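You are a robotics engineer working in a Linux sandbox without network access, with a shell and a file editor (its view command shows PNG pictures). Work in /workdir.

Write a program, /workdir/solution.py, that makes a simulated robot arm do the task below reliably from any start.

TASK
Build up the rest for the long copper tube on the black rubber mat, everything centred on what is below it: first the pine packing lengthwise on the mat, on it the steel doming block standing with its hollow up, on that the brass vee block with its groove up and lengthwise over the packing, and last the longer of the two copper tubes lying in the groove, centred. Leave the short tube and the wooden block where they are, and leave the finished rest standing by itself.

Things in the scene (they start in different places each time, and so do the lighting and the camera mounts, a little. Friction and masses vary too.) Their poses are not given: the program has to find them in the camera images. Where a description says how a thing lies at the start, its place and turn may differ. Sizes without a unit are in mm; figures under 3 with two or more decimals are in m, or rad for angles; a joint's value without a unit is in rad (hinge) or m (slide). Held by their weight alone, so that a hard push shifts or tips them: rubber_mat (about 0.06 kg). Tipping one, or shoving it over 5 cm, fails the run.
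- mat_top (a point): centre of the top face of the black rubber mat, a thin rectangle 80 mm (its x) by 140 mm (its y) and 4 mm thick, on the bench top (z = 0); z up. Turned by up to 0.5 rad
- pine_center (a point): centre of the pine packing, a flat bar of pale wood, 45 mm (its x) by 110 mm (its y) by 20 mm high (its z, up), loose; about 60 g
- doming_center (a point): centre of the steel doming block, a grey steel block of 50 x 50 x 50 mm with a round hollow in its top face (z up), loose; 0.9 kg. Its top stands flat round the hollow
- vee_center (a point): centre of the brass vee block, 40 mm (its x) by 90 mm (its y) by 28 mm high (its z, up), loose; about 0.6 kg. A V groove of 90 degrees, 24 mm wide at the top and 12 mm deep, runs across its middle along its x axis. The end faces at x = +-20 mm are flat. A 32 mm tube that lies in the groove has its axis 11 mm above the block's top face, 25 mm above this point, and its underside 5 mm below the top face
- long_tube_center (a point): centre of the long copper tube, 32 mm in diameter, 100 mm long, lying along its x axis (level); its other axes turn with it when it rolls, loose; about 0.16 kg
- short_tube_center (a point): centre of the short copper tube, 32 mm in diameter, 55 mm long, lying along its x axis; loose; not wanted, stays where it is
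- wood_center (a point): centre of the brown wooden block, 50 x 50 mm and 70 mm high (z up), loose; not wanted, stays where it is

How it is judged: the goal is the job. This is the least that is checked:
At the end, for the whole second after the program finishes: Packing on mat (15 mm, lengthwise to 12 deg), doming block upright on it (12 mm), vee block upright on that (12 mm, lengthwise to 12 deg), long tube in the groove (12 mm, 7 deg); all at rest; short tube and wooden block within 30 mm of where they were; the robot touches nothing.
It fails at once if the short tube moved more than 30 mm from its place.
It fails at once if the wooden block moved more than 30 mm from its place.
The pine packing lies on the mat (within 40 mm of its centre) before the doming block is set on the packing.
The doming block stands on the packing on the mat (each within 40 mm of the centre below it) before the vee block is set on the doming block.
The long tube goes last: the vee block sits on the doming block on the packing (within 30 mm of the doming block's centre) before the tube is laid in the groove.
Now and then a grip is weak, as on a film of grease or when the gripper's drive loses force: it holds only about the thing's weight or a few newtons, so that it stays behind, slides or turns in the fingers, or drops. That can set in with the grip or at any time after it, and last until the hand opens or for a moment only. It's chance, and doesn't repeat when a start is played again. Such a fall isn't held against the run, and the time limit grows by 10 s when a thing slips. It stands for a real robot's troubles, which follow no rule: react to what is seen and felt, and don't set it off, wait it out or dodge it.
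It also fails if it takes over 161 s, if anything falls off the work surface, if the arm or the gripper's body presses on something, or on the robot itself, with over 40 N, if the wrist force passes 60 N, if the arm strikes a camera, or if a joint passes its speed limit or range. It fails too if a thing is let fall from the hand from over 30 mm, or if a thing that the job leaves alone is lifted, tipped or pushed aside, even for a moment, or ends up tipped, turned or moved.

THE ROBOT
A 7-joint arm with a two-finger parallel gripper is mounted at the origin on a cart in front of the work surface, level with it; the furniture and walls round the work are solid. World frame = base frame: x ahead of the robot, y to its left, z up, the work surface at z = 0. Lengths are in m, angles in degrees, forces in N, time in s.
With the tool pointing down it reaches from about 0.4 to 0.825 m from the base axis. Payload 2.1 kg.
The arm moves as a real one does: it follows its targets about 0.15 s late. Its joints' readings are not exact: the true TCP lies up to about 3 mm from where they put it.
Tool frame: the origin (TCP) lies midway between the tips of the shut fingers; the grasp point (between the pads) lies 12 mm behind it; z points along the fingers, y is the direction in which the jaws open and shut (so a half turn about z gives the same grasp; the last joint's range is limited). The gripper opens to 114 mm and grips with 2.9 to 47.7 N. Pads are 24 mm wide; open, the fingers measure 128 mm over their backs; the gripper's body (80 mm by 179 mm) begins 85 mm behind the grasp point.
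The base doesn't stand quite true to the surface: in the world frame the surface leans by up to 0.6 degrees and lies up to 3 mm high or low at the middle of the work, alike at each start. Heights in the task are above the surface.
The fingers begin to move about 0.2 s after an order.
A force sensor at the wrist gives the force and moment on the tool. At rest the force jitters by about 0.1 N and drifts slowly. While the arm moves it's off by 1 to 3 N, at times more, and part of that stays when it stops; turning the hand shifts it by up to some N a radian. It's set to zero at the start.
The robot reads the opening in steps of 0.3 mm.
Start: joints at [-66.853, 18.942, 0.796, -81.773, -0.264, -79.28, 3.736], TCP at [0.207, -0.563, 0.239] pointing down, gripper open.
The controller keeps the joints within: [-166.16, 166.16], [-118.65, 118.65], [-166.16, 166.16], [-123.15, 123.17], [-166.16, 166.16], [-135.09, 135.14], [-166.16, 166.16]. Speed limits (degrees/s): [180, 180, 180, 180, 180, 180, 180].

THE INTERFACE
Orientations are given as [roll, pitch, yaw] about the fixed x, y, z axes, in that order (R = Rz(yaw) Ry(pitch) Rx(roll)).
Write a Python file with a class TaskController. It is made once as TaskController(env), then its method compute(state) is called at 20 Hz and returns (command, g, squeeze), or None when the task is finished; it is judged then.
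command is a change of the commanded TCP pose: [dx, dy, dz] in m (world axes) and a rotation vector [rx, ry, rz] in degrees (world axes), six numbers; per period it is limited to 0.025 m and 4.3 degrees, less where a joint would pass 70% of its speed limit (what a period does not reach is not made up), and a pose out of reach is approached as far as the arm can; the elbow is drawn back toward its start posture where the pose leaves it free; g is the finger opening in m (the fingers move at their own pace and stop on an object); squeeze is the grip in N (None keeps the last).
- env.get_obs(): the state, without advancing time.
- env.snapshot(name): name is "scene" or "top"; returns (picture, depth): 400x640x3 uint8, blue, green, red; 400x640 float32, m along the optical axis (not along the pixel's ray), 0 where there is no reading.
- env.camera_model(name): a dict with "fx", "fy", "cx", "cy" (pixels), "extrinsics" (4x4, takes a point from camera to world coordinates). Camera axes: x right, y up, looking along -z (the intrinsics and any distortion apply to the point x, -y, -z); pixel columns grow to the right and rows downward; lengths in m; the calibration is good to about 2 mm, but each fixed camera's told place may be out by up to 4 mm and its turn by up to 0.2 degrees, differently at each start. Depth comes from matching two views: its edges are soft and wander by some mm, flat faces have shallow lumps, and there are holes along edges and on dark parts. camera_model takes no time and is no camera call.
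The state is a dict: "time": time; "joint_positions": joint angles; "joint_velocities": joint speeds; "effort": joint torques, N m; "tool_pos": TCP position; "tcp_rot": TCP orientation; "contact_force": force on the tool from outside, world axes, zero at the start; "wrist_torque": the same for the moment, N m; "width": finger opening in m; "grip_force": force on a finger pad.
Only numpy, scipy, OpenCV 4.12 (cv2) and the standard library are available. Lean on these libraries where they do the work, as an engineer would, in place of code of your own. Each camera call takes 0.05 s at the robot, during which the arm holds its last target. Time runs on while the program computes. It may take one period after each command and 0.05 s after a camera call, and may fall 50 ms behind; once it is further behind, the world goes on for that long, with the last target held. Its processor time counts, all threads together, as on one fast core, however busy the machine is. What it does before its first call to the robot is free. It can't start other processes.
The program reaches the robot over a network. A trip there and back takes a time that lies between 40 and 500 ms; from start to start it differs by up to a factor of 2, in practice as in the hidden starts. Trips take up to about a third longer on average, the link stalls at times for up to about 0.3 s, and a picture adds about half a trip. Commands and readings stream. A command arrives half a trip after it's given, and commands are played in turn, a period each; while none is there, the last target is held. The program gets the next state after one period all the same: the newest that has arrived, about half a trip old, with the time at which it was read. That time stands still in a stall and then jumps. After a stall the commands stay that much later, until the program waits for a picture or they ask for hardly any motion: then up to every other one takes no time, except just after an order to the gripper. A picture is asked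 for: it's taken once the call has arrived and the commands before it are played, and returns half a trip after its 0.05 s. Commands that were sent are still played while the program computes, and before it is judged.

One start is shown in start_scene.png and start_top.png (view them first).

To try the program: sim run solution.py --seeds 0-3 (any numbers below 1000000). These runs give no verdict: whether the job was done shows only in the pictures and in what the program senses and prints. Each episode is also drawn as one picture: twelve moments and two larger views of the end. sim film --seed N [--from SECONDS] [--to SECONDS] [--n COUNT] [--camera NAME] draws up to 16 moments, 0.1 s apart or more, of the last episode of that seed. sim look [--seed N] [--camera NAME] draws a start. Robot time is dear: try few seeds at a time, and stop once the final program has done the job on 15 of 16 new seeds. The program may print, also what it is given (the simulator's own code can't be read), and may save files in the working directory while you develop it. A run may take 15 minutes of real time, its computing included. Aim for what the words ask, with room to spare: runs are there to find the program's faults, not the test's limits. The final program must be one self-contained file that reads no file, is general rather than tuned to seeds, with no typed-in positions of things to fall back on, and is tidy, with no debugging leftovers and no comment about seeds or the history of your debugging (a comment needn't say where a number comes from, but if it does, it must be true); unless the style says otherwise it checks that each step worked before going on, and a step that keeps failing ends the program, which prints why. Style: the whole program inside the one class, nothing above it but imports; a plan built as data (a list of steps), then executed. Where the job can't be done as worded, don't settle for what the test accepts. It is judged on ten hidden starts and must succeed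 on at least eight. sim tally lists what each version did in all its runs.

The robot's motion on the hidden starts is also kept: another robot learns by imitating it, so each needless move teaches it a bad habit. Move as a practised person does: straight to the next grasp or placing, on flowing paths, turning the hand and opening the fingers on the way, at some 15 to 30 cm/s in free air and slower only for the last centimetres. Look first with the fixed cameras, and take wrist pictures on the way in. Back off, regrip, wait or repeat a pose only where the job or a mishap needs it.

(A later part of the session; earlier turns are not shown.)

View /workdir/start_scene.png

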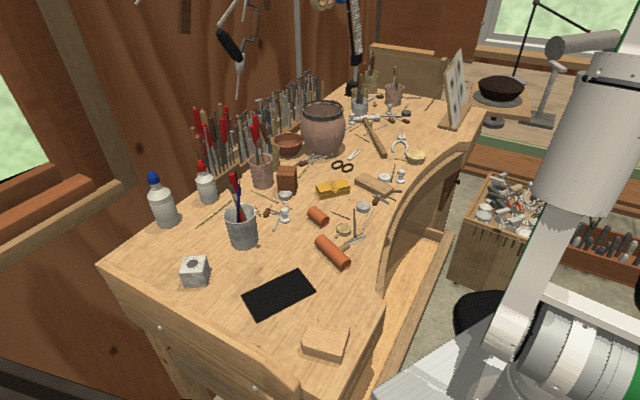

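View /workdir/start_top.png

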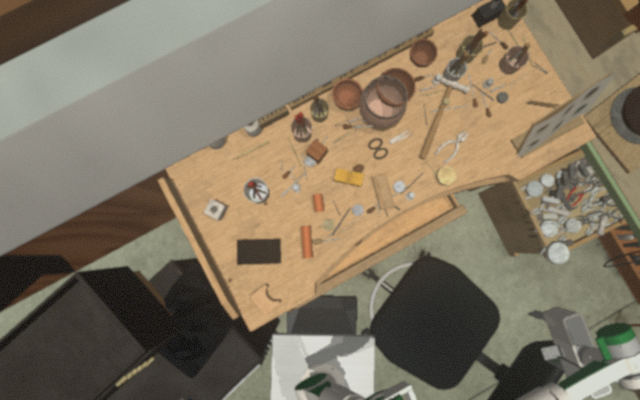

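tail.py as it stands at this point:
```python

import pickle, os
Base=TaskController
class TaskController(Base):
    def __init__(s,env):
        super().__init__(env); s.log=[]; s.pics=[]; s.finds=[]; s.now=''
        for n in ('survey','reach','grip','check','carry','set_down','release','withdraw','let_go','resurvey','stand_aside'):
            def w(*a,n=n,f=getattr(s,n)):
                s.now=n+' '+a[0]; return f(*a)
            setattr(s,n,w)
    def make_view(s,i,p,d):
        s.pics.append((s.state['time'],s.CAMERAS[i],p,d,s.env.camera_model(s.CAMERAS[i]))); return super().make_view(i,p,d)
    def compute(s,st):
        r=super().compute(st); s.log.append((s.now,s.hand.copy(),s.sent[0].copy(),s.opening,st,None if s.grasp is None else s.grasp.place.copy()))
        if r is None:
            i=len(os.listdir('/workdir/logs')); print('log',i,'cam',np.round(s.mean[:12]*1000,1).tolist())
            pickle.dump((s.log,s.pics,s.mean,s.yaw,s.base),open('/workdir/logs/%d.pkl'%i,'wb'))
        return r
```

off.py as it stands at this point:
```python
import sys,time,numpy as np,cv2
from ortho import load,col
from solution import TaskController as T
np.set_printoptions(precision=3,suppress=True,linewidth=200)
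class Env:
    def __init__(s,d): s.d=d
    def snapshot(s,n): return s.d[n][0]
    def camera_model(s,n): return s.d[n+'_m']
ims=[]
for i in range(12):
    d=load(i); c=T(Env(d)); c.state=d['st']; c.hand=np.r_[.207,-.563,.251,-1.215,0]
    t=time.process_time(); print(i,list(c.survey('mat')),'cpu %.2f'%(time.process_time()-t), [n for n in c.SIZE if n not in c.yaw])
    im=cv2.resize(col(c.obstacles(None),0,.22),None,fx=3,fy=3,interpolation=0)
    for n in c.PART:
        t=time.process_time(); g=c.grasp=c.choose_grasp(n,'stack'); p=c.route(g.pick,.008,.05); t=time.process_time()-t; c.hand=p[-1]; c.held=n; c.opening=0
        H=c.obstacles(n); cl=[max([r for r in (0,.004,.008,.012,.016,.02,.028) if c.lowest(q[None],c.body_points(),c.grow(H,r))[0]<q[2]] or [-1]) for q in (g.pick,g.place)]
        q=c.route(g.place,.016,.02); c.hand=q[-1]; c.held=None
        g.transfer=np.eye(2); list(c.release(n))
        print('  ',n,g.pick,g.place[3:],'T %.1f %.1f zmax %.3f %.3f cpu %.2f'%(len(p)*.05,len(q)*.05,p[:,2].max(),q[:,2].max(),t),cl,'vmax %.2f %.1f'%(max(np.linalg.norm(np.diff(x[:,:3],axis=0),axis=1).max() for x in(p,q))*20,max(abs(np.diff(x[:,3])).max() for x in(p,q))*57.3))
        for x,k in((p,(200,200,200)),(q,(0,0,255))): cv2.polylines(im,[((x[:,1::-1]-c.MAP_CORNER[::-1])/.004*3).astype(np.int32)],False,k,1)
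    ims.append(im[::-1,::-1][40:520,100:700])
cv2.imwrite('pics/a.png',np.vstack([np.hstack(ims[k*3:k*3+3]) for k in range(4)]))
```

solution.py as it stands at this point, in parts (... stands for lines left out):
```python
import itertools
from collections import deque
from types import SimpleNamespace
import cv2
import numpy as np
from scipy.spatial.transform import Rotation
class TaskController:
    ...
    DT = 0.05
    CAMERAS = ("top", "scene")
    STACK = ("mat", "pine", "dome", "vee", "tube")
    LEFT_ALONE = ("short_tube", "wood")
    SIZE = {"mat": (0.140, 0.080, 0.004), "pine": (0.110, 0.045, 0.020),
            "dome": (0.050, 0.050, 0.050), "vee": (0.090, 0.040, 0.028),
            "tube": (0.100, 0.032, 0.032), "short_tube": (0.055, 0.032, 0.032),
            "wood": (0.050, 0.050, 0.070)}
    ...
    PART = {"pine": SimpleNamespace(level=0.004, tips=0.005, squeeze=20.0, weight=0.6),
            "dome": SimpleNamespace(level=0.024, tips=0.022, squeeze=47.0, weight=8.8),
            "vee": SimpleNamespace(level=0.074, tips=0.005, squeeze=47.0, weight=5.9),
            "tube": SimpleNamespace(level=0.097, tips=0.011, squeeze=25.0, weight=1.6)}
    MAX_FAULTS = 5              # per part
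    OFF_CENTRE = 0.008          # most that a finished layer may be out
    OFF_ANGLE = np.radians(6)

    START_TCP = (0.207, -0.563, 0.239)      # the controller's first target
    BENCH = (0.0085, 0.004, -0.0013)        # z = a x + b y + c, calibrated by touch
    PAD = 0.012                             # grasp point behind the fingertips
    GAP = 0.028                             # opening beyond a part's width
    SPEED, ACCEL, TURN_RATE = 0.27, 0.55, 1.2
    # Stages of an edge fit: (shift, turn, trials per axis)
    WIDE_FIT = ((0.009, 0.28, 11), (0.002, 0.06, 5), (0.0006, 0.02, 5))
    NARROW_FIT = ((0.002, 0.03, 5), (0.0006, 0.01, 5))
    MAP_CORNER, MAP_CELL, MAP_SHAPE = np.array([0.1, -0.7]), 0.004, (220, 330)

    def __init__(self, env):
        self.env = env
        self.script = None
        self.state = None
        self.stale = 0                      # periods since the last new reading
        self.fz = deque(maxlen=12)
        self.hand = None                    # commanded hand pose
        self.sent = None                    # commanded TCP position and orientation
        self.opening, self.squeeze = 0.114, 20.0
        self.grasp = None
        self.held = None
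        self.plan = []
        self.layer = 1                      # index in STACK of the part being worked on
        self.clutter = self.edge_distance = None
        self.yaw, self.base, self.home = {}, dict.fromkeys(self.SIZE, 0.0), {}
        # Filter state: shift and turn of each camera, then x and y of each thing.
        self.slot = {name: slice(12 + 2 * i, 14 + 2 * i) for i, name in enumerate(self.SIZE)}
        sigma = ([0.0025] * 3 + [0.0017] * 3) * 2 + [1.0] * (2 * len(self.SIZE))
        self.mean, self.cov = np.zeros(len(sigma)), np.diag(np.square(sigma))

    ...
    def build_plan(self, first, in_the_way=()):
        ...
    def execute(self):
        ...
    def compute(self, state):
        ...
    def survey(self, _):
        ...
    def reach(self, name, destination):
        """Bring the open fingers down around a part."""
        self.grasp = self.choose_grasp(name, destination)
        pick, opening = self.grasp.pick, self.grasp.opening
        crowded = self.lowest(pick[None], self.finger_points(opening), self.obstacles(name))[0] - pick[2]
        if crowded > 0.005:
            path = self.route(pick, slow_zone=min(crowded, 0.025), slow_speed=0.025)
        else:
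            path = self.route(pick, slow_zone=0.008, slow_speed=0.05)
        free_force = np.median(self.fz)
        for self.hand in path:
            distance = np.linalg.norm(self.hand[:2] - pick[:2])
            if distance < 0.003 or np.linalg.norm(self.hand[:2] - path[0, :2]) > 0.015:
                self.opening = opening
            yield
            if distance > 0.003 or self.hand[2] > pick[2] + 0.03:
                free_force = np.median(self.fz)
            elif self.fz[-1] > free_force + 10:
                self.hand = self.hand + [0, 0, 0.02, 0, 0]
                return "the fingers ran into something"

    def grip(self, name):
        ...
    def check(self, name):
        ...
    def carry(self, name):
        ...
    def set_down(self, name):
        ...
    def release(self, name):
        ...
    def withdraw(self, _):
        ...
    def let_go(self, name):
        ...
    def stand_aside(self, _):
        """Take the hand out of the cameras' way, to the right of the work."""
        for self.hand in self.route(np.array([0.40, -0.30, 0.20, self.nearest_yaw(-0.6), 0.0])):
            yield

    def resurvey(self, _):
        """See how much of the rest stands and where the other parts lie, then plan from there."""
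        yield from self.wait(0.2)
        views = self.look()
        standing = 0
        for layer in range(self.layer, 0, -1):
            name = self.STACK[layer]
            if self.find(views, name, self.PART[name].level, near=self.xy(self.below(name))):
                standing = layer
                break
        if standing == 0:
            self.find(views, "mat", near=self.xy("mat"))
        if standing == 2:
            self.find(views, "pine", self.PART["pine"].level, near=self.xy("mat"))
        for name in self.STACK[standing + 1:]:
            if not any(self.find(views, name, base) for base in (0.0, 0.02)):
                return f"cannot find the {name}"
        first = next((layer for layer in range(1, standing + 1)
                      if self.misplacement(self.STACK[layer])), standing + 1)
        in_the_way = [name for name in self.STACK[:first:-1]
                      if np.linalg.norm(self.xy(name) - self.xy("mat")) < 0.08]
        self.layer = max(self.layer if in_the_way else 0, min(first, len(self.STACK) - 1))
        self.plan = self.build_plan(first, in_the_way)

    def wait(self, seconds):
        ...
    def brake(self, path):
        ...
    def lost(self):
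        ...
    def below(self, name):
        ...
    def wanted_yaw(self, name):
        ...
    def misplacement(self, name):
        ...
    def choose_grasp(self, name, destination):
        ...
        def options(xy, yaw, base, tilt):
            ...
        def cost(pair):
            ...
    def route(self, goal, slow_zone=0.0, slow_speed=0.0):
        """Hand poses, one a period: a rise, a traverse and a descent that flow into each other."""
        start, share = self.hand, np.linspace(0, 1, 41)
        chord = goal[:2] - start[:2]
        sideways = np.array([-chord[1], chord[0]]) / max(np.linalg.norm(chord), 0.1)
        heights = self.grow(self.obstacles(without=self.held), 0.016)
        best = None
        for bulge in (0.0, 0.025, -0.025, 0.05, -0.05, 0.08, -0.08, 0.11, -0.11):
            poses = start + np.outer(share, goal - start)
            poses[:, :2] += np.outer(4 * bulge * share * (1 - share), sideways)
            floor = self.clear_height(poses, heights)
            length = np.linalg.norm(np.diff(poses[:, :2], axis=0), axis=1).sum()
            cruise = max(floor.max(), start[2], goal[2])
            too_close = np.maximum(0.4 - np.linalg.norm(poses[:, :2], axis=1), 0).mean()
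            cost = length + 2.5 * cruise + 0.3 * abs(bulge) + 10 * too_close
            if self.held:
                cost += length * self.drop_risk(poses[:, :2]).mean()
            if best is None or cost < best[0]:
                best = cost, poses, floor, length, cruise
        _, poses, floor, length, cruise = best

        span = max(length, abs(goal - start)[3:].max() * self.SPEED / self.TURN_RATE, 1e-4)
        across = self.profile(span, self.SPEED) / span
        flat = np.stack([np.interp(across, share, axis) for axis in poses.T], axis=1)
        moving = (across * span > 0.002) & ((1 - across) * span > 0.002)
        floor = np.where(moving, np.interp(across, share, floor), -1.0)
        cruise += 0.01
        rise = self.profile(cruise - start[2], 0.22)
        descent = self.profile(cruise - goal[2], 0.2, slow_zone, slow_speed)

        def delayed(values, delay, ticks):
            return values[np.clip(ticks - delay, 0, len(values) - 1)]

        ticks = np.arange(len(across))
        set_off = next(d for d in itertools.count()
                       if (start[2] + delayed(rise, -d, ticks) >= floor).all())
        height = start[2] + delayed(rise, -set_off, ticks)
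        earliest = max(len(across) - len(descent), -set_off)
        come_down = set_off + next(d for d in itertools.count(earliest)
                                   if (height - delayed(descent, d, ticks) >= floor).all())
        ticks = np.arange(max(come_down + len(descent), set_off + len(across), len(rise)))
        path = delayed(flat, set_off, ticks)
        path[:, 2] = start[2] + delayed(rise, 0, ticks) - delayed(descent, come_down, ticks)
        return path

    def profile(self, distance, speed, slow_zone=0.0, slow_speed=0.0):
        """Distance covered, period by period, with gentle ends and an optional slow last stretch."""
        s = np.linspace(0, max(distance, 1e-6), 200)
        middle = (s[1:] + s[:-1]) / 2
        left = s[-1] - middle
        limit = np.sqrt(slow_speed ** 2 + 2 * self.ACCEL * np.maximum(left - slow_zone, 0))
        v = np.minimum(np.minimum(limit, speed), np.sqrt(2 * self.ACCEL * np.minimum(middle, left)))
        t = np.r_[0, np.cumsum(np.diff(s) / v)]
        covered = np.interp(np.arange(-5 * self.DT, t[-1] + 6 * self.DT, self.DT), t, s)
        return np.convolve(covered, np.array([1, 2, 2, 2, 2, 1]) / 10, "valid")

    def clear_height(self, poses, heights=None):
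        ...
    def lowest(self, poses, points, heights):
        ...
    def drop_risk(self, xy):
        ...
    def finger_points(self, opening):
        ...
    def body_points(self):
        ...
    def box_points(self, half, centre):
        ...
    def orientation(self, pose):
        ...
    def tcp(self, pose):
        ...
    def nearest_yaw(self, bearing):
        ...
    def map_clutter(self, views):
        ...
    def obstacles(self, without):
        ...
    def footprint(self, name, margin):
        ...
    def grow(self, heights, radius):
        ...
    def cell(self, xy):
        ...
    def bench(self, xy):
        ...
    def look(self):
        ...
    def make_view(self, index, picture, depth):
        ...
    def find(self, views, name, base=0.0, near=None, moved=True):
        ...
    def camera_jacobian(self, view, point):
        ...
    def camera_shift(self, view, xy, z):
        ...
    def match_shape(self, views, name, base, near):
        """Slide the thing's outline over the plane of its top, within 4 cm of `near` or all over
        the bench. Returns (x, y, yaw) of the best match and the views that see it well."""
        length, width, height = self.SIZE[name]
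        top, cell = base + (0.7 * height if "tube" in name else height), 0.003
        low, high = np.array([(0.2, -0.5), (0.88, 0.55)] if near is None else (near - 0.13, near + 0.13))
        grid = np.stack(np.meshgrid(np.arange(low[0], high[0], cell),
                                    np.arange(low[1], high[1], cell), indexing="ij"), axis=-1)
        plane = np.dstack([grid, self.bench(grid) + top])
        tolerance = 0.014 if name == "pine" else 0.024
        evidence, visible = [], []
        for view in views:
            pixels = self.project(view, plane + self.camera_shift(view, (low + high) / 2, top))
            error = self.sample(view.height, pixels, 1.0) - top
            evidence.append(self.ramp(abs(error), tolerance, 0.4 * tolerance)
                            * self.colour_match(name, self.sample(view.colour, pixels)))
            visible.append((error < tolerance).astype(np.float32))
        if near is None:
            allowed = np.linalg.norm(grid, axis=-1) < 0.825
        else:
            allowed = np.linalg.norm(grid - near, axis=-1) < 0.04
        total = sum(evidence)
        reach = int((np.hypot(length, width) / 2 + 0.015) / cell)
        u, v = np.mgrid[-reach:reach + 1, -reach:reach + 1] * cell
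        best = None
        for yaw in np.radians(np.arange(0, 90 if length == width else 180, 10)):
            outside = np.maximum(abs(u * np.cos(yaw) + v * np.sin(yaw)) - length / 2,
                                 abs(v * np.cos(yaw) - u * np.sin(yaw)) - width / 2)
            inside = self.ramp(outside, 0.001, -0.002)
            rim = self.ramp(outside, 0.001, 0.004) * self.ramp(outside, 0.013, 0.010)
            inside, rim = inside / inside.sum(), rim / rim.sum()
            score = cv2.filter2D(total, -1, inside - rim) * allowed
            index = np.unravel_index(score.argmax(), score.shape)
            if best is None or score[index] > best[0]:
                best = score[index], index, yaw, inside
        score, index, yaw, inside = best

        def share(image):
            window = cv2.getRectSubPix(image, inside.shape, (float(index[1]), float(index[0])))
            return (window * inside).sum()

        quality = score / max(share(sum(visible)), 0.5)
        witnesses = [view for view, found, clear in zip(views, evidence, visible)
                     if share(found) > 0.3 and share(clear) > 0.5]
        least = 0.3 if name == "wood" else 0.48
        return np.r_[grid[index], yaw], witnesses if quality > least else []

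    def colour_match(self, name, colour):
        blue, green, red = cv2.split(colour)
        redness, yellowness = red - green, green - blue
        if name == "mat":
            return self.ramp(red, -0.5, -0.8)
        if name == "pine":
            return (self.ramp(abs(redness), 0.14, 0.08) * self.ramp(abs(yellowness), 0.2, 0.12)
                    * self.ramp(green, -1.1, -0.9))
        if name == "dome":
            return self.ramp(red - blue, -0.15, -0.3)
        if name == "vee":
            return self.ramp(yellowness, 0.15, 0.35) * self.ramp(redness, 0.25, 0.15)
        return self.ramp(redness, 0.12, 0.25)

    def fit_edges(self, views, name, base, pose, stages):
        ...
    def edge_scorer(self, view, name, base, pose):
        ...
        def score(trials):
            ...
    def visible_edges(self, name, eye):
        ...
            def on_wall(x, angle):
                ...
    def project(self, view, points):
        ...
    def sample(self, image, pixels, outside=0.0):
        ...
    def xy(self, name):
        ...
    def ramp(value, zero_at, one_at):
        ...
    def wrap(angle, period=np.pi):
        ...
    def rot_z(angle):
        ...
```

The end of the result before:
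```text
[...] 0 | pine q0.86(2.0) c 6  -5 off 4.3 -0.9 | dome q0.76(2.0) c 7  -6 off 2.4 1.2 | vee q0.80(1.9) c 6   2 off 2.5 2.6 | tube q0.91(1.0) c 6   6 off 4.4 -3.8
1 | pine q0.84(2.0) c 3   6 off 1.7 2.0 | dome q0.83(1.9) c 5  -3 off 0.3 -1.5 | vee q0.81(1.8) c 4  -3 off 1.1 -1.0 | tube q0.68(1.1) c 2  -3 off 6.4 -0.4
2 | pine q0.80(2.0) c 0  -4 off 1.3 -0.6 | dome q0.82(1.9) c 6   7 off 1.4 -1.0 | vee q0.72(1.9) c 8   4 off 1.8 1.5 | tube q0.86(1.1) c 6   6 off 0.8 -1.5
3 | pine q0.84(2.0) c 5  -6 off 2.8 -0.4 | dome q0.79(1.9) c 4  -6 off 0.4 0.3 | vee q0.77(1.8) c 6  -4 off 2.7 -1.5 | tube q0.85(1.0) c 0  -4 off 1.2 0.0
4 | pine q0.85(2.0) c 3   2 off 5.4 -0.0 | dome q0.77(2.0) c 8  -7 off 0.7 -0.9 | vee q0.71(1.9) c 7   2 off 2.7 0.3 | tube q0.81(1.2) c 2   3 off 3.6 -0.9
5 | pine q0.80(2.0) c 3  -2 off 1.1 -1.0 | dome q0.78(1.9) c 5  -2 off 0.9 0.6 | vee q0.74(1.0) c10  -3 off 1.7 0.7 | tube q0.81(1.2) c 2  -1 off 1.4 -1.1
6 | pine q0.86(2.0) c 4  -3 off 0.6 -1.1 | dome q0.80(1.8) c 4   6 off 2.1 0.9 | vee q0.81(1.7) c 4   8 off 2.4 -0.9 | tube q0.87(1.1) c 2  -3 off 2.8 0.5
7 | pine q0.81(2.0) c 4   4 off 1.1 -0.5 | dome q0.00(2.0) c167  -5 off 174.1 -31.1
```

```bash
cd /workdir; python3 - <<'E'
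s=open('solution.py').read()
def rep(a,b):
    global s
    assert s.count(a)==1,a
    s=s.replace(a,b)
rep('tolerance = 0.014 if name == "pine" else 0.024','tolerance = 0.014 if name == "pine" else 0.018')
rep('''            allowed = np.linalg.norm(grid, axis=-1) < 0.825
        else:
            allowed = np.linalg.norm(grid - near, axis=-1) < 0.04
''','''            allowed = np.linalg.norm(grid, axis=-1) < 0.825
            if self.clutter is not None:
                allowed &= self.grow(self.clutter, 0.012)[self.cell(grid)] < 0.055
        else:
            allowed = np.linalg.norm(grid - near, axis=-1) < 0.04
        twin = {"tube": "short_tube", "short_tube": "tube"}.get(name)
        if twin in self.yaw:
            allowed &= np.linalg.norm(grid - self.xy(twin), axis=-1) > 0.035
''')
rep('''        quality = score / max(share(sum(visible)), 0.5)
''','''        # Where the thing is expected, a partly hidden match will do; elsewhere it won't.
        quality = score / (len(views) if near is None else max(share(sum(visible)), 0.5))
''')
rep('''        least = 0.3 if name == "wood" else 0.48
''','''        least = 0.35 if near is None and self.in_clear else 0.52
''')
rep('''        self.held = None
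        self.plan = []''','''        self.held = None
        self.in_clear = True                # the arm hides nothing from the cameras
        self.plan = []''')
rep('''        return self.ramp(redness, 0.12, 0.25)
''','''        return self.ramp(redness, 0.05 if name == "wood" else 0.12, 0.15 if name == "wood" else 0.25)
''')
rep('''        self.grasp = self.choose_grasp(name, destination)
''','''        self.grasp, self.in_clear = self.choose_grasp(name, destination), False
''')
rep('''self.nearest_yaw(-0.6), 0.0])):
            yield
''','''self.nearest_yaw(-0.6), 0.0])):
            yield
        self.in_clear = True
''')
rep('''            if not any(self.find(views, name, base) for base in (0.0, 0.02)):
''','''            if not (self.find(views, name, near=self.xy(name)) or self.find(views, name)
                    or self.in_clear and self.find(views, name, 0.02)):
''')
# diagonal routes
a=s.index('        start, share = self.hand'); b=s.index('        def delayed')
s=s[:a]+'''        self.resync()
        start, share = self.hand, np.linspace(0, 1, 41)
        chord, climb = goal[:2] - start[:2], goal[2] - start[2]
        sideways = np.array([-chord[1], chord[0]]) / max(np.linalg.norm(chord), 0.1)
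        heights = self.grow(self.obstacles(without=self.held), 0.016)
        best = None
        for bulge in (0.0, 0.025, -0.025, 0.05, -0.05, 0.08, -0.08, 0.11, -0.11):
            poses = start + np.outer(share, goal - start)
            poses[:, :2] += np.outer(4 * bulge * share * (1 - share), sideways)
            clear = self.clear_height(poses, heights)
            length = np.linalg.norm(np.diff(poses[:, :2], axis=0), axis=1).sum()
            too_close = np.maximum(0.4 - np.linalg.norm(poses[:, :2], axis=1), 0).mean()
            cost = length + 0.3 * abs(bulge) + 10 * too_close
            if self.held:
                cost += length * self.drop_risk(poses[:, :2]).mean()
            # The traverse takes a share of the climb; `floor` and `cruise` are measured from it.
            for slope in np.clip(climb * np.array([0.0, 0.4, 0.7, 1.0]), -length / 3, length / 3):
                floor = clear - slope * share
                cruise = max(floor.max() + 0.008, start[2], goal[2] - slope)
                total = cost + 2.5 * (cruise + slope / 2)
                if best is None or total < best[0]:
                    best = total, np.c_[poses[:, :2], slope * share, poses[:, 3:]], floor, length, cruise
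        _, poses, floor, length, cruise = best

        span = max(length, abs(goal - start)[3:].max() * self.SPEED / self.TURN_RATE, 1e-4)
        across = self.profile(span, self.SPEED) / span
        traverse = np.stack([np.interp(across, share, axis) for axis in poses.T], axis=1)
        moving = (across * span > 0.002) & ((1 - across) * span > 0.002)
        floor = np.where(moving, np.interp(across, share, floor), -1.0)
        rise = self.profile(cruise - start[2], 0.2)
        descent = self.profile(cruise + poses[-1, 2] - goal[2], 0.18, slow_zone, slow_speed)

'''+s[b:]
rep('''        path = delayed(flat, set_off, ticks)
        path[:, 2] = start[2]''','''        path = delayed(traverse, set_off, ticks)
        path[:, 2] += start[2]''')
rep('''    def profile(self''','''    def resync(self):
        """If the arm rests well short of its target, go on from where it really is."""
        state = self.env.get_obs()
        error = state["tool_pos"] - self.sent[0]
        if np.linalg.norm(error) > 0.012 and abs(state["joint_velocities"]).max() < 1.0:
            _, tilt, yaw = np.radians(state["tcp_rot"])
            yaw = self.hand[3] + self.wrap(yaw - self.hand[3], 2 * np.pi)
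            self.hand = np.r_[self.hand[:3] + error, yaw, tilt]
            self.sent = state["tool_pos"], Rotation.from_euler("xyz", state["tcp_rot"], degrees=True)

    def profile(self''')
open('solution.py','w').write(s)
t=open('tail.py').read()
t=t.replace("""        if r is None:
            i=len(os.listdir('/workdir/logs')); print('log',i,'cam',np.round(s.mean[:12]*1000,1).tolist())
            pickle.dump((s.log,s.pics,s.mean,s.yaw,s.base),open('/workdir/logs/%d.pkl'%i,'wb'))
""","""        if r is None or s.now!=s.was and s.now.startswith(('reach','set_down','let_go','stand')):
            if s.i is None: s.i=len(os.listdir('/workdir/logs')); print('log',s.i)
            pickle.dump((s.log,s.pics,s.mean,s.yaw,s.base),open('/workdir/logs/%d.pkl'%s.i,'wb'))
        s.was=s.now
""").replace("s.now=''","s.now=s.was=''; s.i=None")
open('tail.py','w').write(t)
o=open('off.py').read().replace("    def snapshot","    def get_obs(s): return dict(tool_pos=np.zeros(3),joint_velocities=np.ones(7)*9)\n    def snapshot").replace("c.state=d['st'];","c.state=d['st']; c.sent=[np.zeros(3)];")
o=o.replace("        for x,k in","        if i<3: prof+=[(p,q)]\n        for x,k in").replace("ims=[]","ims=[]; prof=[]")
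o+='''
im=np.full((1200,1600,3),255,np.uint8)
for j,(p,q) in enumerate(prof):
    for x,k in((p,(0,0,0)),(q[::-1],(0,0,255))):
        s=np.r_[0,np.cumsum(np.linalg.norm(np.diff(x[:,:2],axis=0),axis=1))]; s=s[-1]-s
        for a,b in zip(s,x[:,2]): cv2.circle(im,(int(j%4*400+20+a*600),int(j//4*400+350-b*600)),2,k,-1)
cv2.imwrite('pics/b.png',im)
'''
open('off.py','w').write(o)
E
export OMP_NUM_THREADS=1 OPENBLAS_NUM_THREADS=1; python3 q.py; python3 off.py | head -20
```

View /workdir/pics/b.png

```text
mat 0.88/0.14(2.0)  1  -2 | pine 0.71/0.48(2.0)  3  -1 | dome 0.71/0.38(1.6)  5  -2 | vee 0.84/0.00(1.2)  2   2 | tube 0.74/0.41(2.0)  3   2 | shor 0.69/0.50(2.0)  4  -0 | wood 0.75/0.05(1.7)  7   5
mat 0.91/0.13(2.0)  1   4 | pine 0.72/0.39(2.0)  1   3 | dome 0.61/0.39(1.6)  7  15 | vee 0.66/0.00(2.0)  5   0 | tube 0.80/0.48(2.0)  4  -2 | shor 0.83/0.50(2.0)  1   1 | wood 0.67/0.07(1.6)  8   5
mat 0.90/0.13(1.4)  2   5 | pine 0.82/0.45(2.0)  6   5 | dome 0.73/0.40(1.6)  7   5 | vee 0.75/0.00(2.0)  8   2 | tube 0.75/0.47(2.0)  3   0 | shor 0.79/0.45(1.9)  2  -2 | wood 0.76/0.05(1.6)  6  -1
mat 0.84/0.15(2.0)  4   3 | pine 0.85/0.45(2.0)  1  -1 | dome 0.76/0.43(1.7)  8   5 | vee 0.77/0.00(1.8)  6  -1 | tube 0.80/0.50(1.9)  3   2 | shor 0.77/0.58(2.0)  2  -3 | wood 0.73/0.06(1.6)  7   4
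mat 0.91/0.13(2.0)  2   4 | pine 0.75/0.42(2.0)  3   7 | dome 0.72/0.37(1.6)  6   1 | vee 0.76/0.00(2.0)  5  -4 | tube 0.80/0.43(2.0)  2   2 | shor 0.71/0.52(2.0)  2  -6 | wood 0.75/0.07(1.5)  9   8
mat 0.90/0.13(2.0)  1  -3 | pine 0.72/0.41(2.0)  3   5 | dome 0.79/0.38(1.5)  5  -4 | vee 0.76/0.00(2.0)  8   4 | tube 0.68/0.41(2.0)  4  -2 | shor 0.67/0.48(2.0)  3  -5 | wood 0.75/0.10(1.7)  7  -1
mat 0.93/0.15(2.0)  2   2 | pine 0.83/0.39(2.0)  3   2 | dome 0.72/0.27(1.5)  5  -0 | vee 0.80/0.00(2.0)  5   2 | tube 0.76/0.48(2.0)  3  -2 | shor 0.79/0.47(1.9)  2   3 | wood 0.64/0.23(1.9) 10   7
mat 0.87/0.14(2.0)  2  -4 | pine 0.82/0.43(1.9)  5   4 | dome 0.71/0.34(1.7)  6   2 | vee 0.78/0.00(1.4)  3   3 | tube 0.69/0.48(2.0)  6   2 | shor 0.78/0.45(1.5)  2   3 | wood 0.69/0.13(1.8) 12   4
mat 0.91/0.13(2.0)  1   3 | pine 0.78/0.34(1.7)  6  -1 | dome 0.74/0.29(1.4)  4   2 | vee 0.85/0.00(2.0)  3   5 | tube 0.76/0.50(2.0)  1  -1 | shor 0.80/0.47(2.0)  1   2 | wood 0.73/0.17(1.7)  5  -1
mat 0.90/0.13(2.0)  3   0 | pine 0.76/0.40(1.9)  3  -0 | dome 0.68/0.40(1.6) 10  -1 | vee 0.77/0.00(2.0)  4   1 | tube 0.80/0.44(2.0)  2  -1 | shor 0.78/0.58(2.0)  3  -3 | wood 0.72/0.05(1.7)  9   7
mat 0.85/0.14(1.7)  4   4 | pine 0.80/0.39(2.0)  2  -2 | dome 0.77/0.39(1.5)  8   9 | vee 0.81/0.00(2.0)  5  -5 | tube 0.79/0.47(2.0)  2   1 | shor 0.74/0.56(2.0)  1  -3 | wood 0.76/0.11(1.9)  7   4
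mat 0.89/0.14(1.9)  2  -3 | pine 0.79/0.42(2.0)  6  -2 | dome 0.72/0.45(1.7)  6   1 | vee 0.71/0.00(1.3)  6  -3 | tube 0.72/0.49(1.9)  4   1 | shor 0.76/0.50(2.0)  1  -4 | wood 0.75/0.05(1.5) 10  -3
0 | pine q0.86(2.0) c 6  -5 off 4.3 -0.9 | dome q0.75(1.9) c 7  -6 off 2.5 1.1 | vee q0.77(1.9) c 6   2 off 2.5 2.8 | tube q0.90(1.0) c 4   6 off 4.6 -3.9
1 | pine q0.84(2.0) c 3   6 off 1.7 1.7 | dome q0.82(1.9) c 4  -3 off 0.3 -1.0 | vee q0.80(1.8) c 4  -3 off 1.0 -0.6 | tube q0.65(1.1) c 2  -3 off 6.5 -0.6
2 | pine q0.80(2.0) c 0  -4 off 1.5 -0.4 | dome q0.83(2.0) c 6   6 off 1.4 -0.8 | vee q0.73(1.9) c 8   4 off 2.1 1.1 | tube q0.83(1.0) c 5   6 off 1.0 -1.3
3 | pine q0.84(2.0) c 5  -6 off 2.8 -0.4 | dome q0.76(1.9) c 7  -6 off 0.3 0.3 | vee q0.76(1.8) c 6  -4 off 2.9 -1.3 | tube q0.81(1.0) c 5  -4 off 1.5 -0.1
4 | pine q0.85(2.0) c 3   2 off 5.4 -0.0 | dome q0.77(1.9) c 8  -7 off 0.7 -0.9 | vee q0.71(1.9) c 7   2 off 2.7 0.3 | tube q0.82(1.2) c 2   3 off 3.6 -0.9
5 | pine q0.80(2.0) c 3  -2 off 1.1 -0.8 | dome q0.78(1.9) c 5  -2 off 0.9 0.4 | vee q0.77(1.0) c10  -2 off 1.7 0.2 | tube q0.77(1.2) c 2  -2 off 1.4 -0.6
6 | pine q0.86(2.0) c 4  -3 off 0.6 -1.1 | dome q0.77(1.9) c 6   6 off 2.3 1.1 | vee q0.80(1.7) c 4   8 off 2.5 -1.0 | tube q0.87(1.0) c 2  -3 off 2.7 0.7
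7 | pine q0.81(2.0) c 4   4 off 1.2 -0.5 | dome q0.00(2.0) c166 -25 off 174.1 -31.1
0 [] cpu 0.87 []
   pine [ 0.543 -0.026  0.02  -1.538  0.   ] [-2.056  0.   ] T 3.5 3.0 zmax 0.257 0.076 cpu 0.01 [0.028, 0.028] vmax 0.28 2.0
   dome [ 0.54  -0.195  0.037 -2.418  0.   ] [-2.056  0.   ] T 2.9 3.5 zmax 0.090 0.107 cpu 0.02 [0.028, 0.028] vmax 0.27 0.8
   vee [0.592 0.392 0.022 0.139 0.   ] [1.085 0.   ] T 3.5 3.1 zmax 0.118 0.139 cpu 0.01 [0.028, 0.028] vmax 0.27 3.4
   tube [ 0.671 -0.137  0.027  1.214  0.   ] [-0.486  0.   ] T 3.0 3.5 zmax 0.150 0.175 cpu 0.01 [0.028, 0.028] vmax 0.27 3.4
1 [] cpu 0.84 []
   pine [ 0.675  0.014  0.021 -0.219  0.   ] [-1.118  0.   ] T 3.9 3.4 zmax 0.251 0.107 cpu 0.01 [0.028, 0.028] vmax 0.28 2.0
   dome [ 0.441 -0.075  0.036 -0.788  0.   ] [-1.118  0.   ] T 2.6 3.2 zmax 0.089 0.105 cpu 0.01 [0.028, 0.028] vmax 0.27 0.9
   vee [ 0.655 -0.267  0.02  -1.922  0.   ] [-1.118  0.   ] T 3.8 4.2 zmax 0.114 0.135 cpu 0.01 [0.028, 0.028] vmax 0.27 1.1
   tube [ 0.561  0.334  0.028 -1.54   0.   ] [0.453 0.   ] T 2.2 3.8 zmax 0.152 0.182 cpu 0.01 [0.028, 0.028] vmax 0.28 3.4
2 [] cpu 0.86 []
   pine [ 0.573  0.349  0.022 -0.603  0.   ] [-1.488  0.   ] T 4.8 3.0 zmax 0.256 0.069 cpu 0.01 [0.028, 0.028] vmax 0.27 2.9
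   dome [ 0.453 -0.028  0.036 -1.655  0.   ] [-1.488  0.   ] T 2.2 2.9 zmax 0.090 0.094 cpu 0.01 [0.028, 0.028] vmax 0.27 0.7
   vee [0.662 0.046 0.022 0.144 0.   ] [1.653 0.   ] T 3.0 3.4 zmax 0.119 0.139 cpu 0.01 [0.028, 0.028] vmax 0.18 3.4
   tube [ 0.555 -0.079  0.026  0.693  0.   ] [0.083 0.   ] T 2.4 3.1 zmax 0.152 0.175 cpu 0.01 [0.028, 0.028] vmax 0.28 2.9
3 [] cpu 0.86 []
   pine [ 0.635  0.007  0.021 -1.2    0.   ] [-1.976  0.   ] T 4.1 3.2 zmax 0.262 0.104 cpu 0.01 [0.028, 0.028] vmax 0.28 2.0
   dome [ 0.497  0.059  0.037 -0.954  0.   ] [-0.405  0.   ] T 2.3 2.7 zmax 0.090 0.094 cpu 0.01 [0.028, 0.028] vmax 0.26 3.4
   vee [ 0.574 -0.09   0.02  -1.032  0.   ] [-1.976  0.   ] T 2.9 3.4 zmax 0.116 0.138 cpu 0.01 [0.028, 0.028] vmax 0.28 2.1
   tube [0.548 0.381 0.028 0.311 0.   ] [-0.405  0.   ] T 3.5 2.8 zmax 0.141 0.162 cpu 0.01 [0.028, 0.028] vmax 0.29 3.4
```

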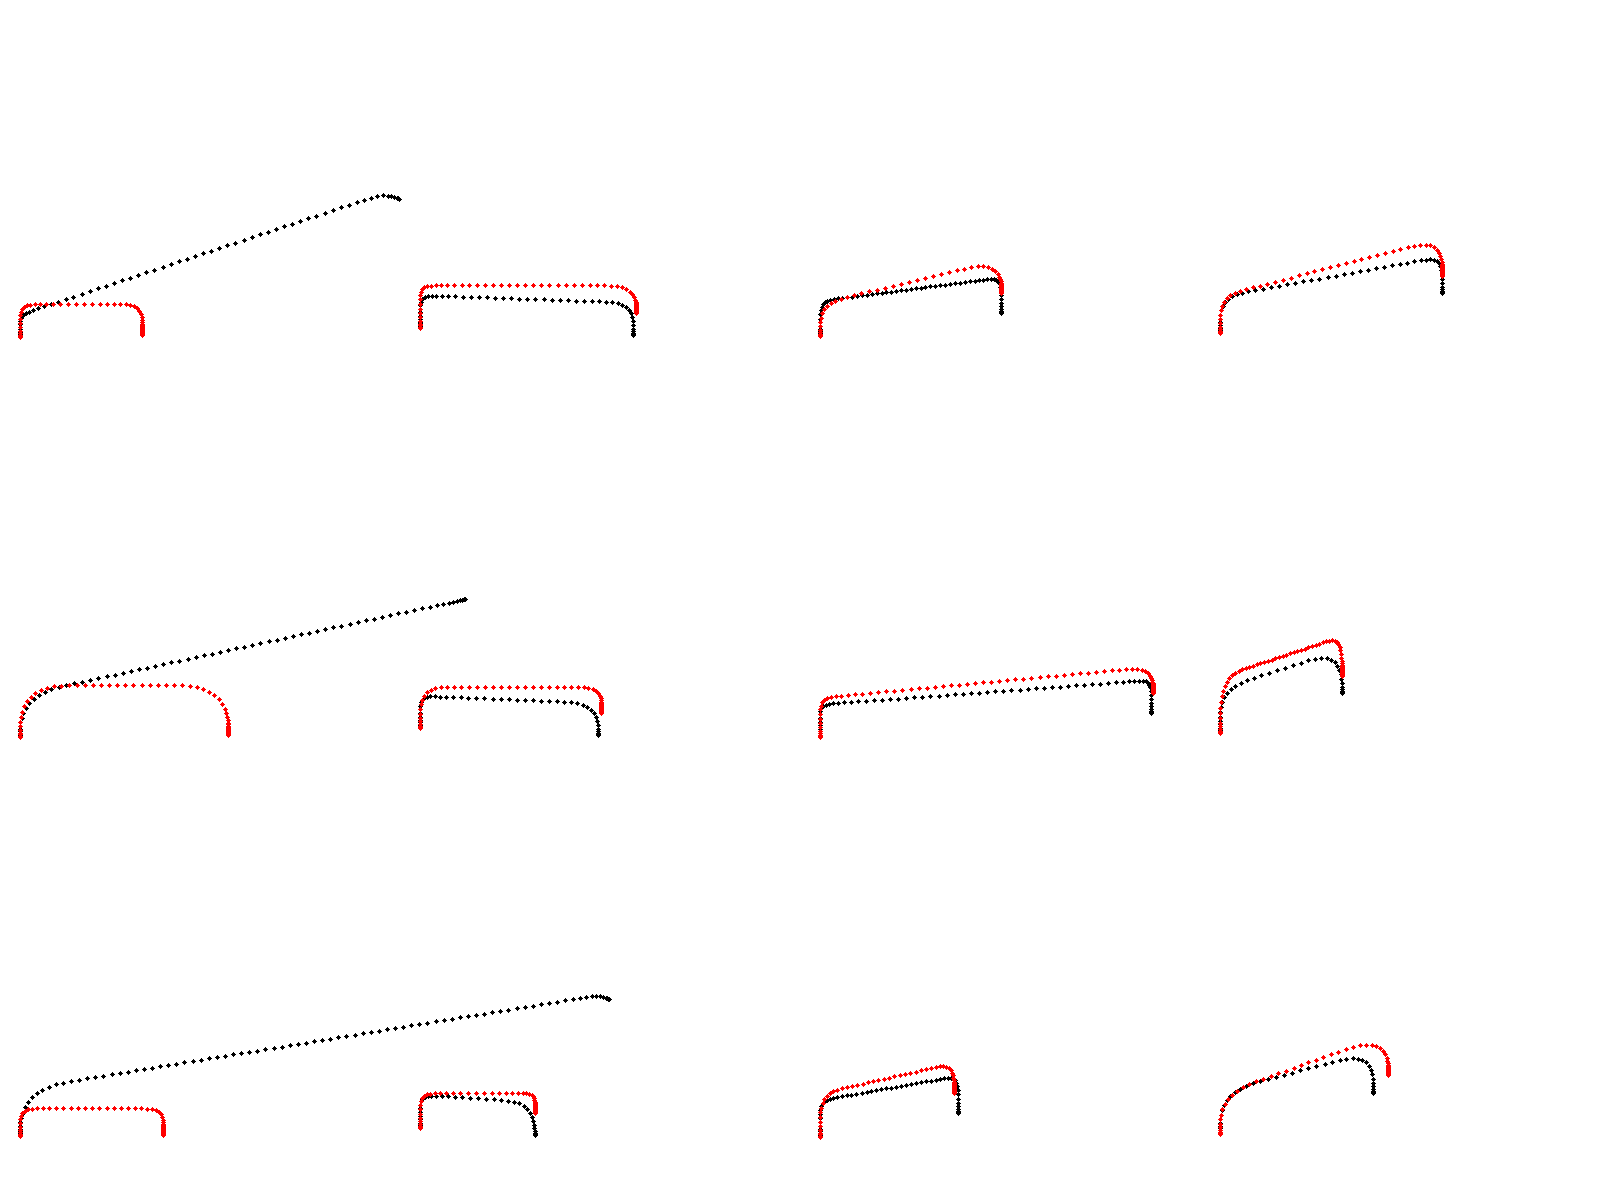

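```bash
cd /workdir; python3 - <<'E'
s=open('solution.py').read()
def rep(a,b):
    global s
    assert s.count(a)==1,a
    s=s.replace(a,b)
rep('''                total = cost + 2.5 * (cruise + slope / 2)
''','''                needless_rise = (cruise - start[2]) * (start[2] > clear[0])
                total = cost + 2.5 * (cruise + slope / 2) + 10 * needless_rise
''')
rep('''        plane = np.dstack([grid, self.bench(grid) + top])
''','''        # The upper part of the sides passes for the top too, so the plane lies a little lower.
        plane = np.dstack([grid, self.bench(grid) + top - min(0.15 * height, 0.006)])
''')
rep("((0.009, 0.28, 11), (0.002, 0.06, 5), (0.0006, 0.02, 5))","((0.009, 0.28, 11), (0.003, 0.09, 7), (0.0006, 0.02, 5))")
open('solution.py','w').write(s)
E
export OMP_NUM_THREADS=1 OPENBLAS_NUM_THREADS=1; python3 q.py
cat > inj.py <<'E'
Base2=TaskController
class TaskController(Base2):
    done=None; k=0; weak=False
    def compute(s,st):
        r=super().compute(st)
        if s.done is None: s.done=set()
        if r is None: return r
        c,g,f=r
        if s.now.startswith(('carry','set_down')):
            s.k+=1; n=s.now.split()[1]
            if n in INJ and n not in s.done and s.k>=INJ[n]:
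                s.done.add(n); s.weak=n; s.k0=s.k; print('inject',n,round(st['time'],1))
        else: s.k=0; s.weak=False
        if s.weak in('dome','vee'): f=2.9
        elif s.weak and s.k<s.k0+3: g=s.SIZE[s.weak][1]+.003
        return c,g,f
E
(cat solution.py tail.py inj.py; echo "INJ=dict(pine=25,dome=0,vee=25)") > dev.py; sim run dev.py --seeds 2
```

```text
mat 0.89/0.14(2.0)  1  -2 | pine 0.73/0.48(2.0)  2  -2 | dome 0.75/0.39(1.5)  1  -2 | vee 0.85/0.00(2.0)  2   2 | tube 0.74/0.42(2.0)  2   3 | shor 0.65/0.49(2.0)  7  -1 | wood 0.79/0.05(1.7)  1   5
mat 0.91/0.13(2.0)  1   4 | pine 0.75/0.38(2.0)  4   3 | dome 0.70/0.39(1.6)  3  15 | vee 0.72/0.00(1.9)  1  -0 | tube 0.81/0.49(2.0)  0  -2 | shor 0.83/0.51(2.0)  3   1 | wood 0.76/0.06(1.5)  4   5
mat 0.89/0.13(1.4)  2   5 | pine 0.82/0.45(2.0)  3   5 | dome 0.78/0.40(1.6)  3   5 | vee 0.79/0.00(2.0)  4   2 | tube 0.76/0.48(2.0)  1   0 | shor 0.77/0.49(1.9)  4  -2 | wood 0.79/0.05(1.4)  2 -11
mat 0.85/0.15(2.0)  0   3 | pine 0.85/0.45(2.0)  1  -1 | dome 0.81/0.43(1.6)  5   5 | vee 0.81/0.00(2.0)  2  -1 | tube 0.77/0.50(1.9)  6   2 | shor 0.74/0.62(2.0)  4  -3 | wood 0.77/0.06(1.6)  2  -6
mat 0.91/0.14(2.0)  2   4 | pine 0.76/0.43(2.0)  1   7 | dome 0.77/0.39(1.5)  3   1 | vee 0.80/0.00(2.0)  2  -4 | tube 0.80/0.44(2.0)  5   2 | shor 0.69/0.55(2.0)  5  -6 | wood 0.78/0.06(1.4)  4   8
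mat 0.90/0.13(2.0)  1  -3 | pine 0.74/0.41(2.0)  3   5 | dome 0.81/0.37(1.6)  2   6 | vee 0.79/0.00(2.0)  4   4 | tube 0.67/0.41(2.0)  4  -2 | shor 0.65/0.53(2.0)  7  -5 | wood 0.79/0.10(1.6)  2  -1
mat 0.93/0.15(2.0)  2   2 | pine 0.84/0.38(2.0)  3   2 | dome 0.74/0.27(1.6)  1  -0 | vee 0.82/0.00(2.0)  1   1 | tube 0.76/0.50(2.0)  4  -2 | shor 0.79/0.53(1.9)  4   3 | wood 0.66/0.22(1.9)  3   7
mat 0.87/0.14(2.0)  2  -4 | pine 0.83/0.43(1.9)  3   4 | dome 0.75/0.34(1.5)  0   2 | vee 0.78/0.00(1.3)  2   3 | tube 0.70/0.48(2.0)  7   2 | shor 0.77/0.52(1.7)  3   3 | wood 0.75/0.12(1.7)  6  -2
mat 0.91/0.13(2.0)  1   3 | pine 0.77/0.34(1.7)  5  -1 | dome 0.76/0.29(1.6)  1  -9 | vee 0.84/0.00(2.0)  3  -5 | tube 0.78/0.52(2.0)  2  -1 | shor 0.79/0.49(2.0)  4   2 | wood 0.79/0.17(1.6)  2   9
mat 0.90/0.13(2.0)  3   0 | pine 0.80/0.40(2.0)  3  -0 | dome 0.74/0.37(1.6)  3   8 | vee 0.78/0.00(2.0)  0   1 | tube 0.78/0.45(2.0)  8  -1 | shor 0.77/0.63(2.0)  5  -3 | wood 0.77/0.05(1.6)  2   6
mat 0.85/0.14(2.0)  4   4 | pine 0.79/0.39(2.0)  2  -2 | dome 0.81/0.39(1.5)  2   9 | vee 0.85/0.00(2.0)  2  -5 | tube 0.76/0.47(2.0)  8   1 | shor 0.70/0.61(2.0)  3   6 | wood 0.82/0.11(1.9)  1   1
mat 0.89/0.14(1.9)  2  -3 | pine 0.80/0.42(2.0)  2  -2 | dome 0.73/0.47(1.7)  3   0 | vee 0.75/0.00(1.7)  3  -3 | tube 0.74/0.49(1.9)  2   1 | shor 0.75/0.54(2.0)  2  -4 | wood 0.79/0.06(1.4)  4  -3
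0 | pine q0.86(2.0) c 4  -5 off 4.3 -1.2 | dome q0.82(1.9) c 1   4 off 2.3 1.4 | vee q0.77(1.9) c 4   2 off 2.4 2.9 | tube q0.86(1.1) c 0   6 off 4.7 -3.8
1 | pine q0.85(2.0) c 1   6 off 1.7 1.7 | dome q0.87(1.9) c 2  -3 off 0.3 -1.0 | vee q0.83(1.8) c 1  -3 off 0.9 -0.7 | tube q0.62(1.2) c 9  -3 off 6.7 -0.4
2 | pine q0.84(2.0) c 0  -4 off 1.3 -0.3 | dome q0.88(2.0) c 3   7 off 1.4 -1.1 | vee q0.76(1.9) c 5   4 off 2.0 1.3 | tube q0.84(1.0) c 3   6 off 0.5 -1.6
3 | pine q0.84(2.0) c 5  -6 off 2.8 -0.3 | dome q0.77(1.9) c 2  -6 off 0.3 0.2 | vee q0.77(1.8) c 5  -4 off 2.7 -1.5 | tube q0.79(1.0) c 7  -4 off 1.7 -0.0
4 | pine q0.86(2.0) c 3   2 off 5.3 -0.0 | dome q0.79(1.9) c 2  -7 off 0.8 -0.6 | vee q0.74(1.9) c 4   2 off 2.7 0.5 | tube q0.79(1.2) c 5   3 off 3.7 -1.3
5 | pine q0.83(2.0) c 3  -2 off 1.1 -1.0 | dome q0.80(1.9) c 2  -3 off 1.0 1.2 | vee q0.80(1.0) c 3  -3 off 1.5 0.7 | tube q0.74(1.2) c 7  -2 off 1.6 -0.9
6 | pine q0.86(2.0) c 3  -3 off 0.6 -1.1 | dome q0.80(1.9) c 3   6 off 2.3 0.7 | vee q0.86(1.7) c 4  -2 off 2.2 -0.7 | tube q0.83(1.1) c 8  -3 off 2.6 0.3
7 | pine q0.83(2.0) c 1   4 off 1.2 -0.5 | dome q0.00(1.8) c139 -25 off 174.0 -31.4
seed 2: ran (60.39 s, 2.21 s of it while the program computed)
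  peaks (forces smoothed over 0.04 s; joint_speed as a share of its limit): {'wrist_N': 10.11, 'joint_speed': 0.94}
  printed:
    log 8
    inject pine 7.2
    8.2 s: carry pine: it slipped out of the fingers
    pine: 2.3 mm and 2.5 deg from its place
    inject dome 21.0
    22.3 s: carry dome: it slipped out of the fingers
    pine: 2.6 mm and 2.3 deg from its place
    27.5 s: carry dome: it slipped out of the fingers
    pine: 2.9 mm and 2.2 deg from its place
    dome: 1.7 mm and 0.0 deg from its place
    inject vee 40.5
    41.2 s: carry vee: it slipped out of the fingers
    pine: 2.8 mm and 2.6 deg from its place
    dome: 1.0 mm and 0.0 deg from its place
    vee: 0.9 mm and 0.3 deg from its place
    tube: 2.1 mm and 1.1 deg from its place
    58.3 s: the rest is built.
seed 2 drawn, picture: /workdir/pics/film_23_2.png
1 run
```

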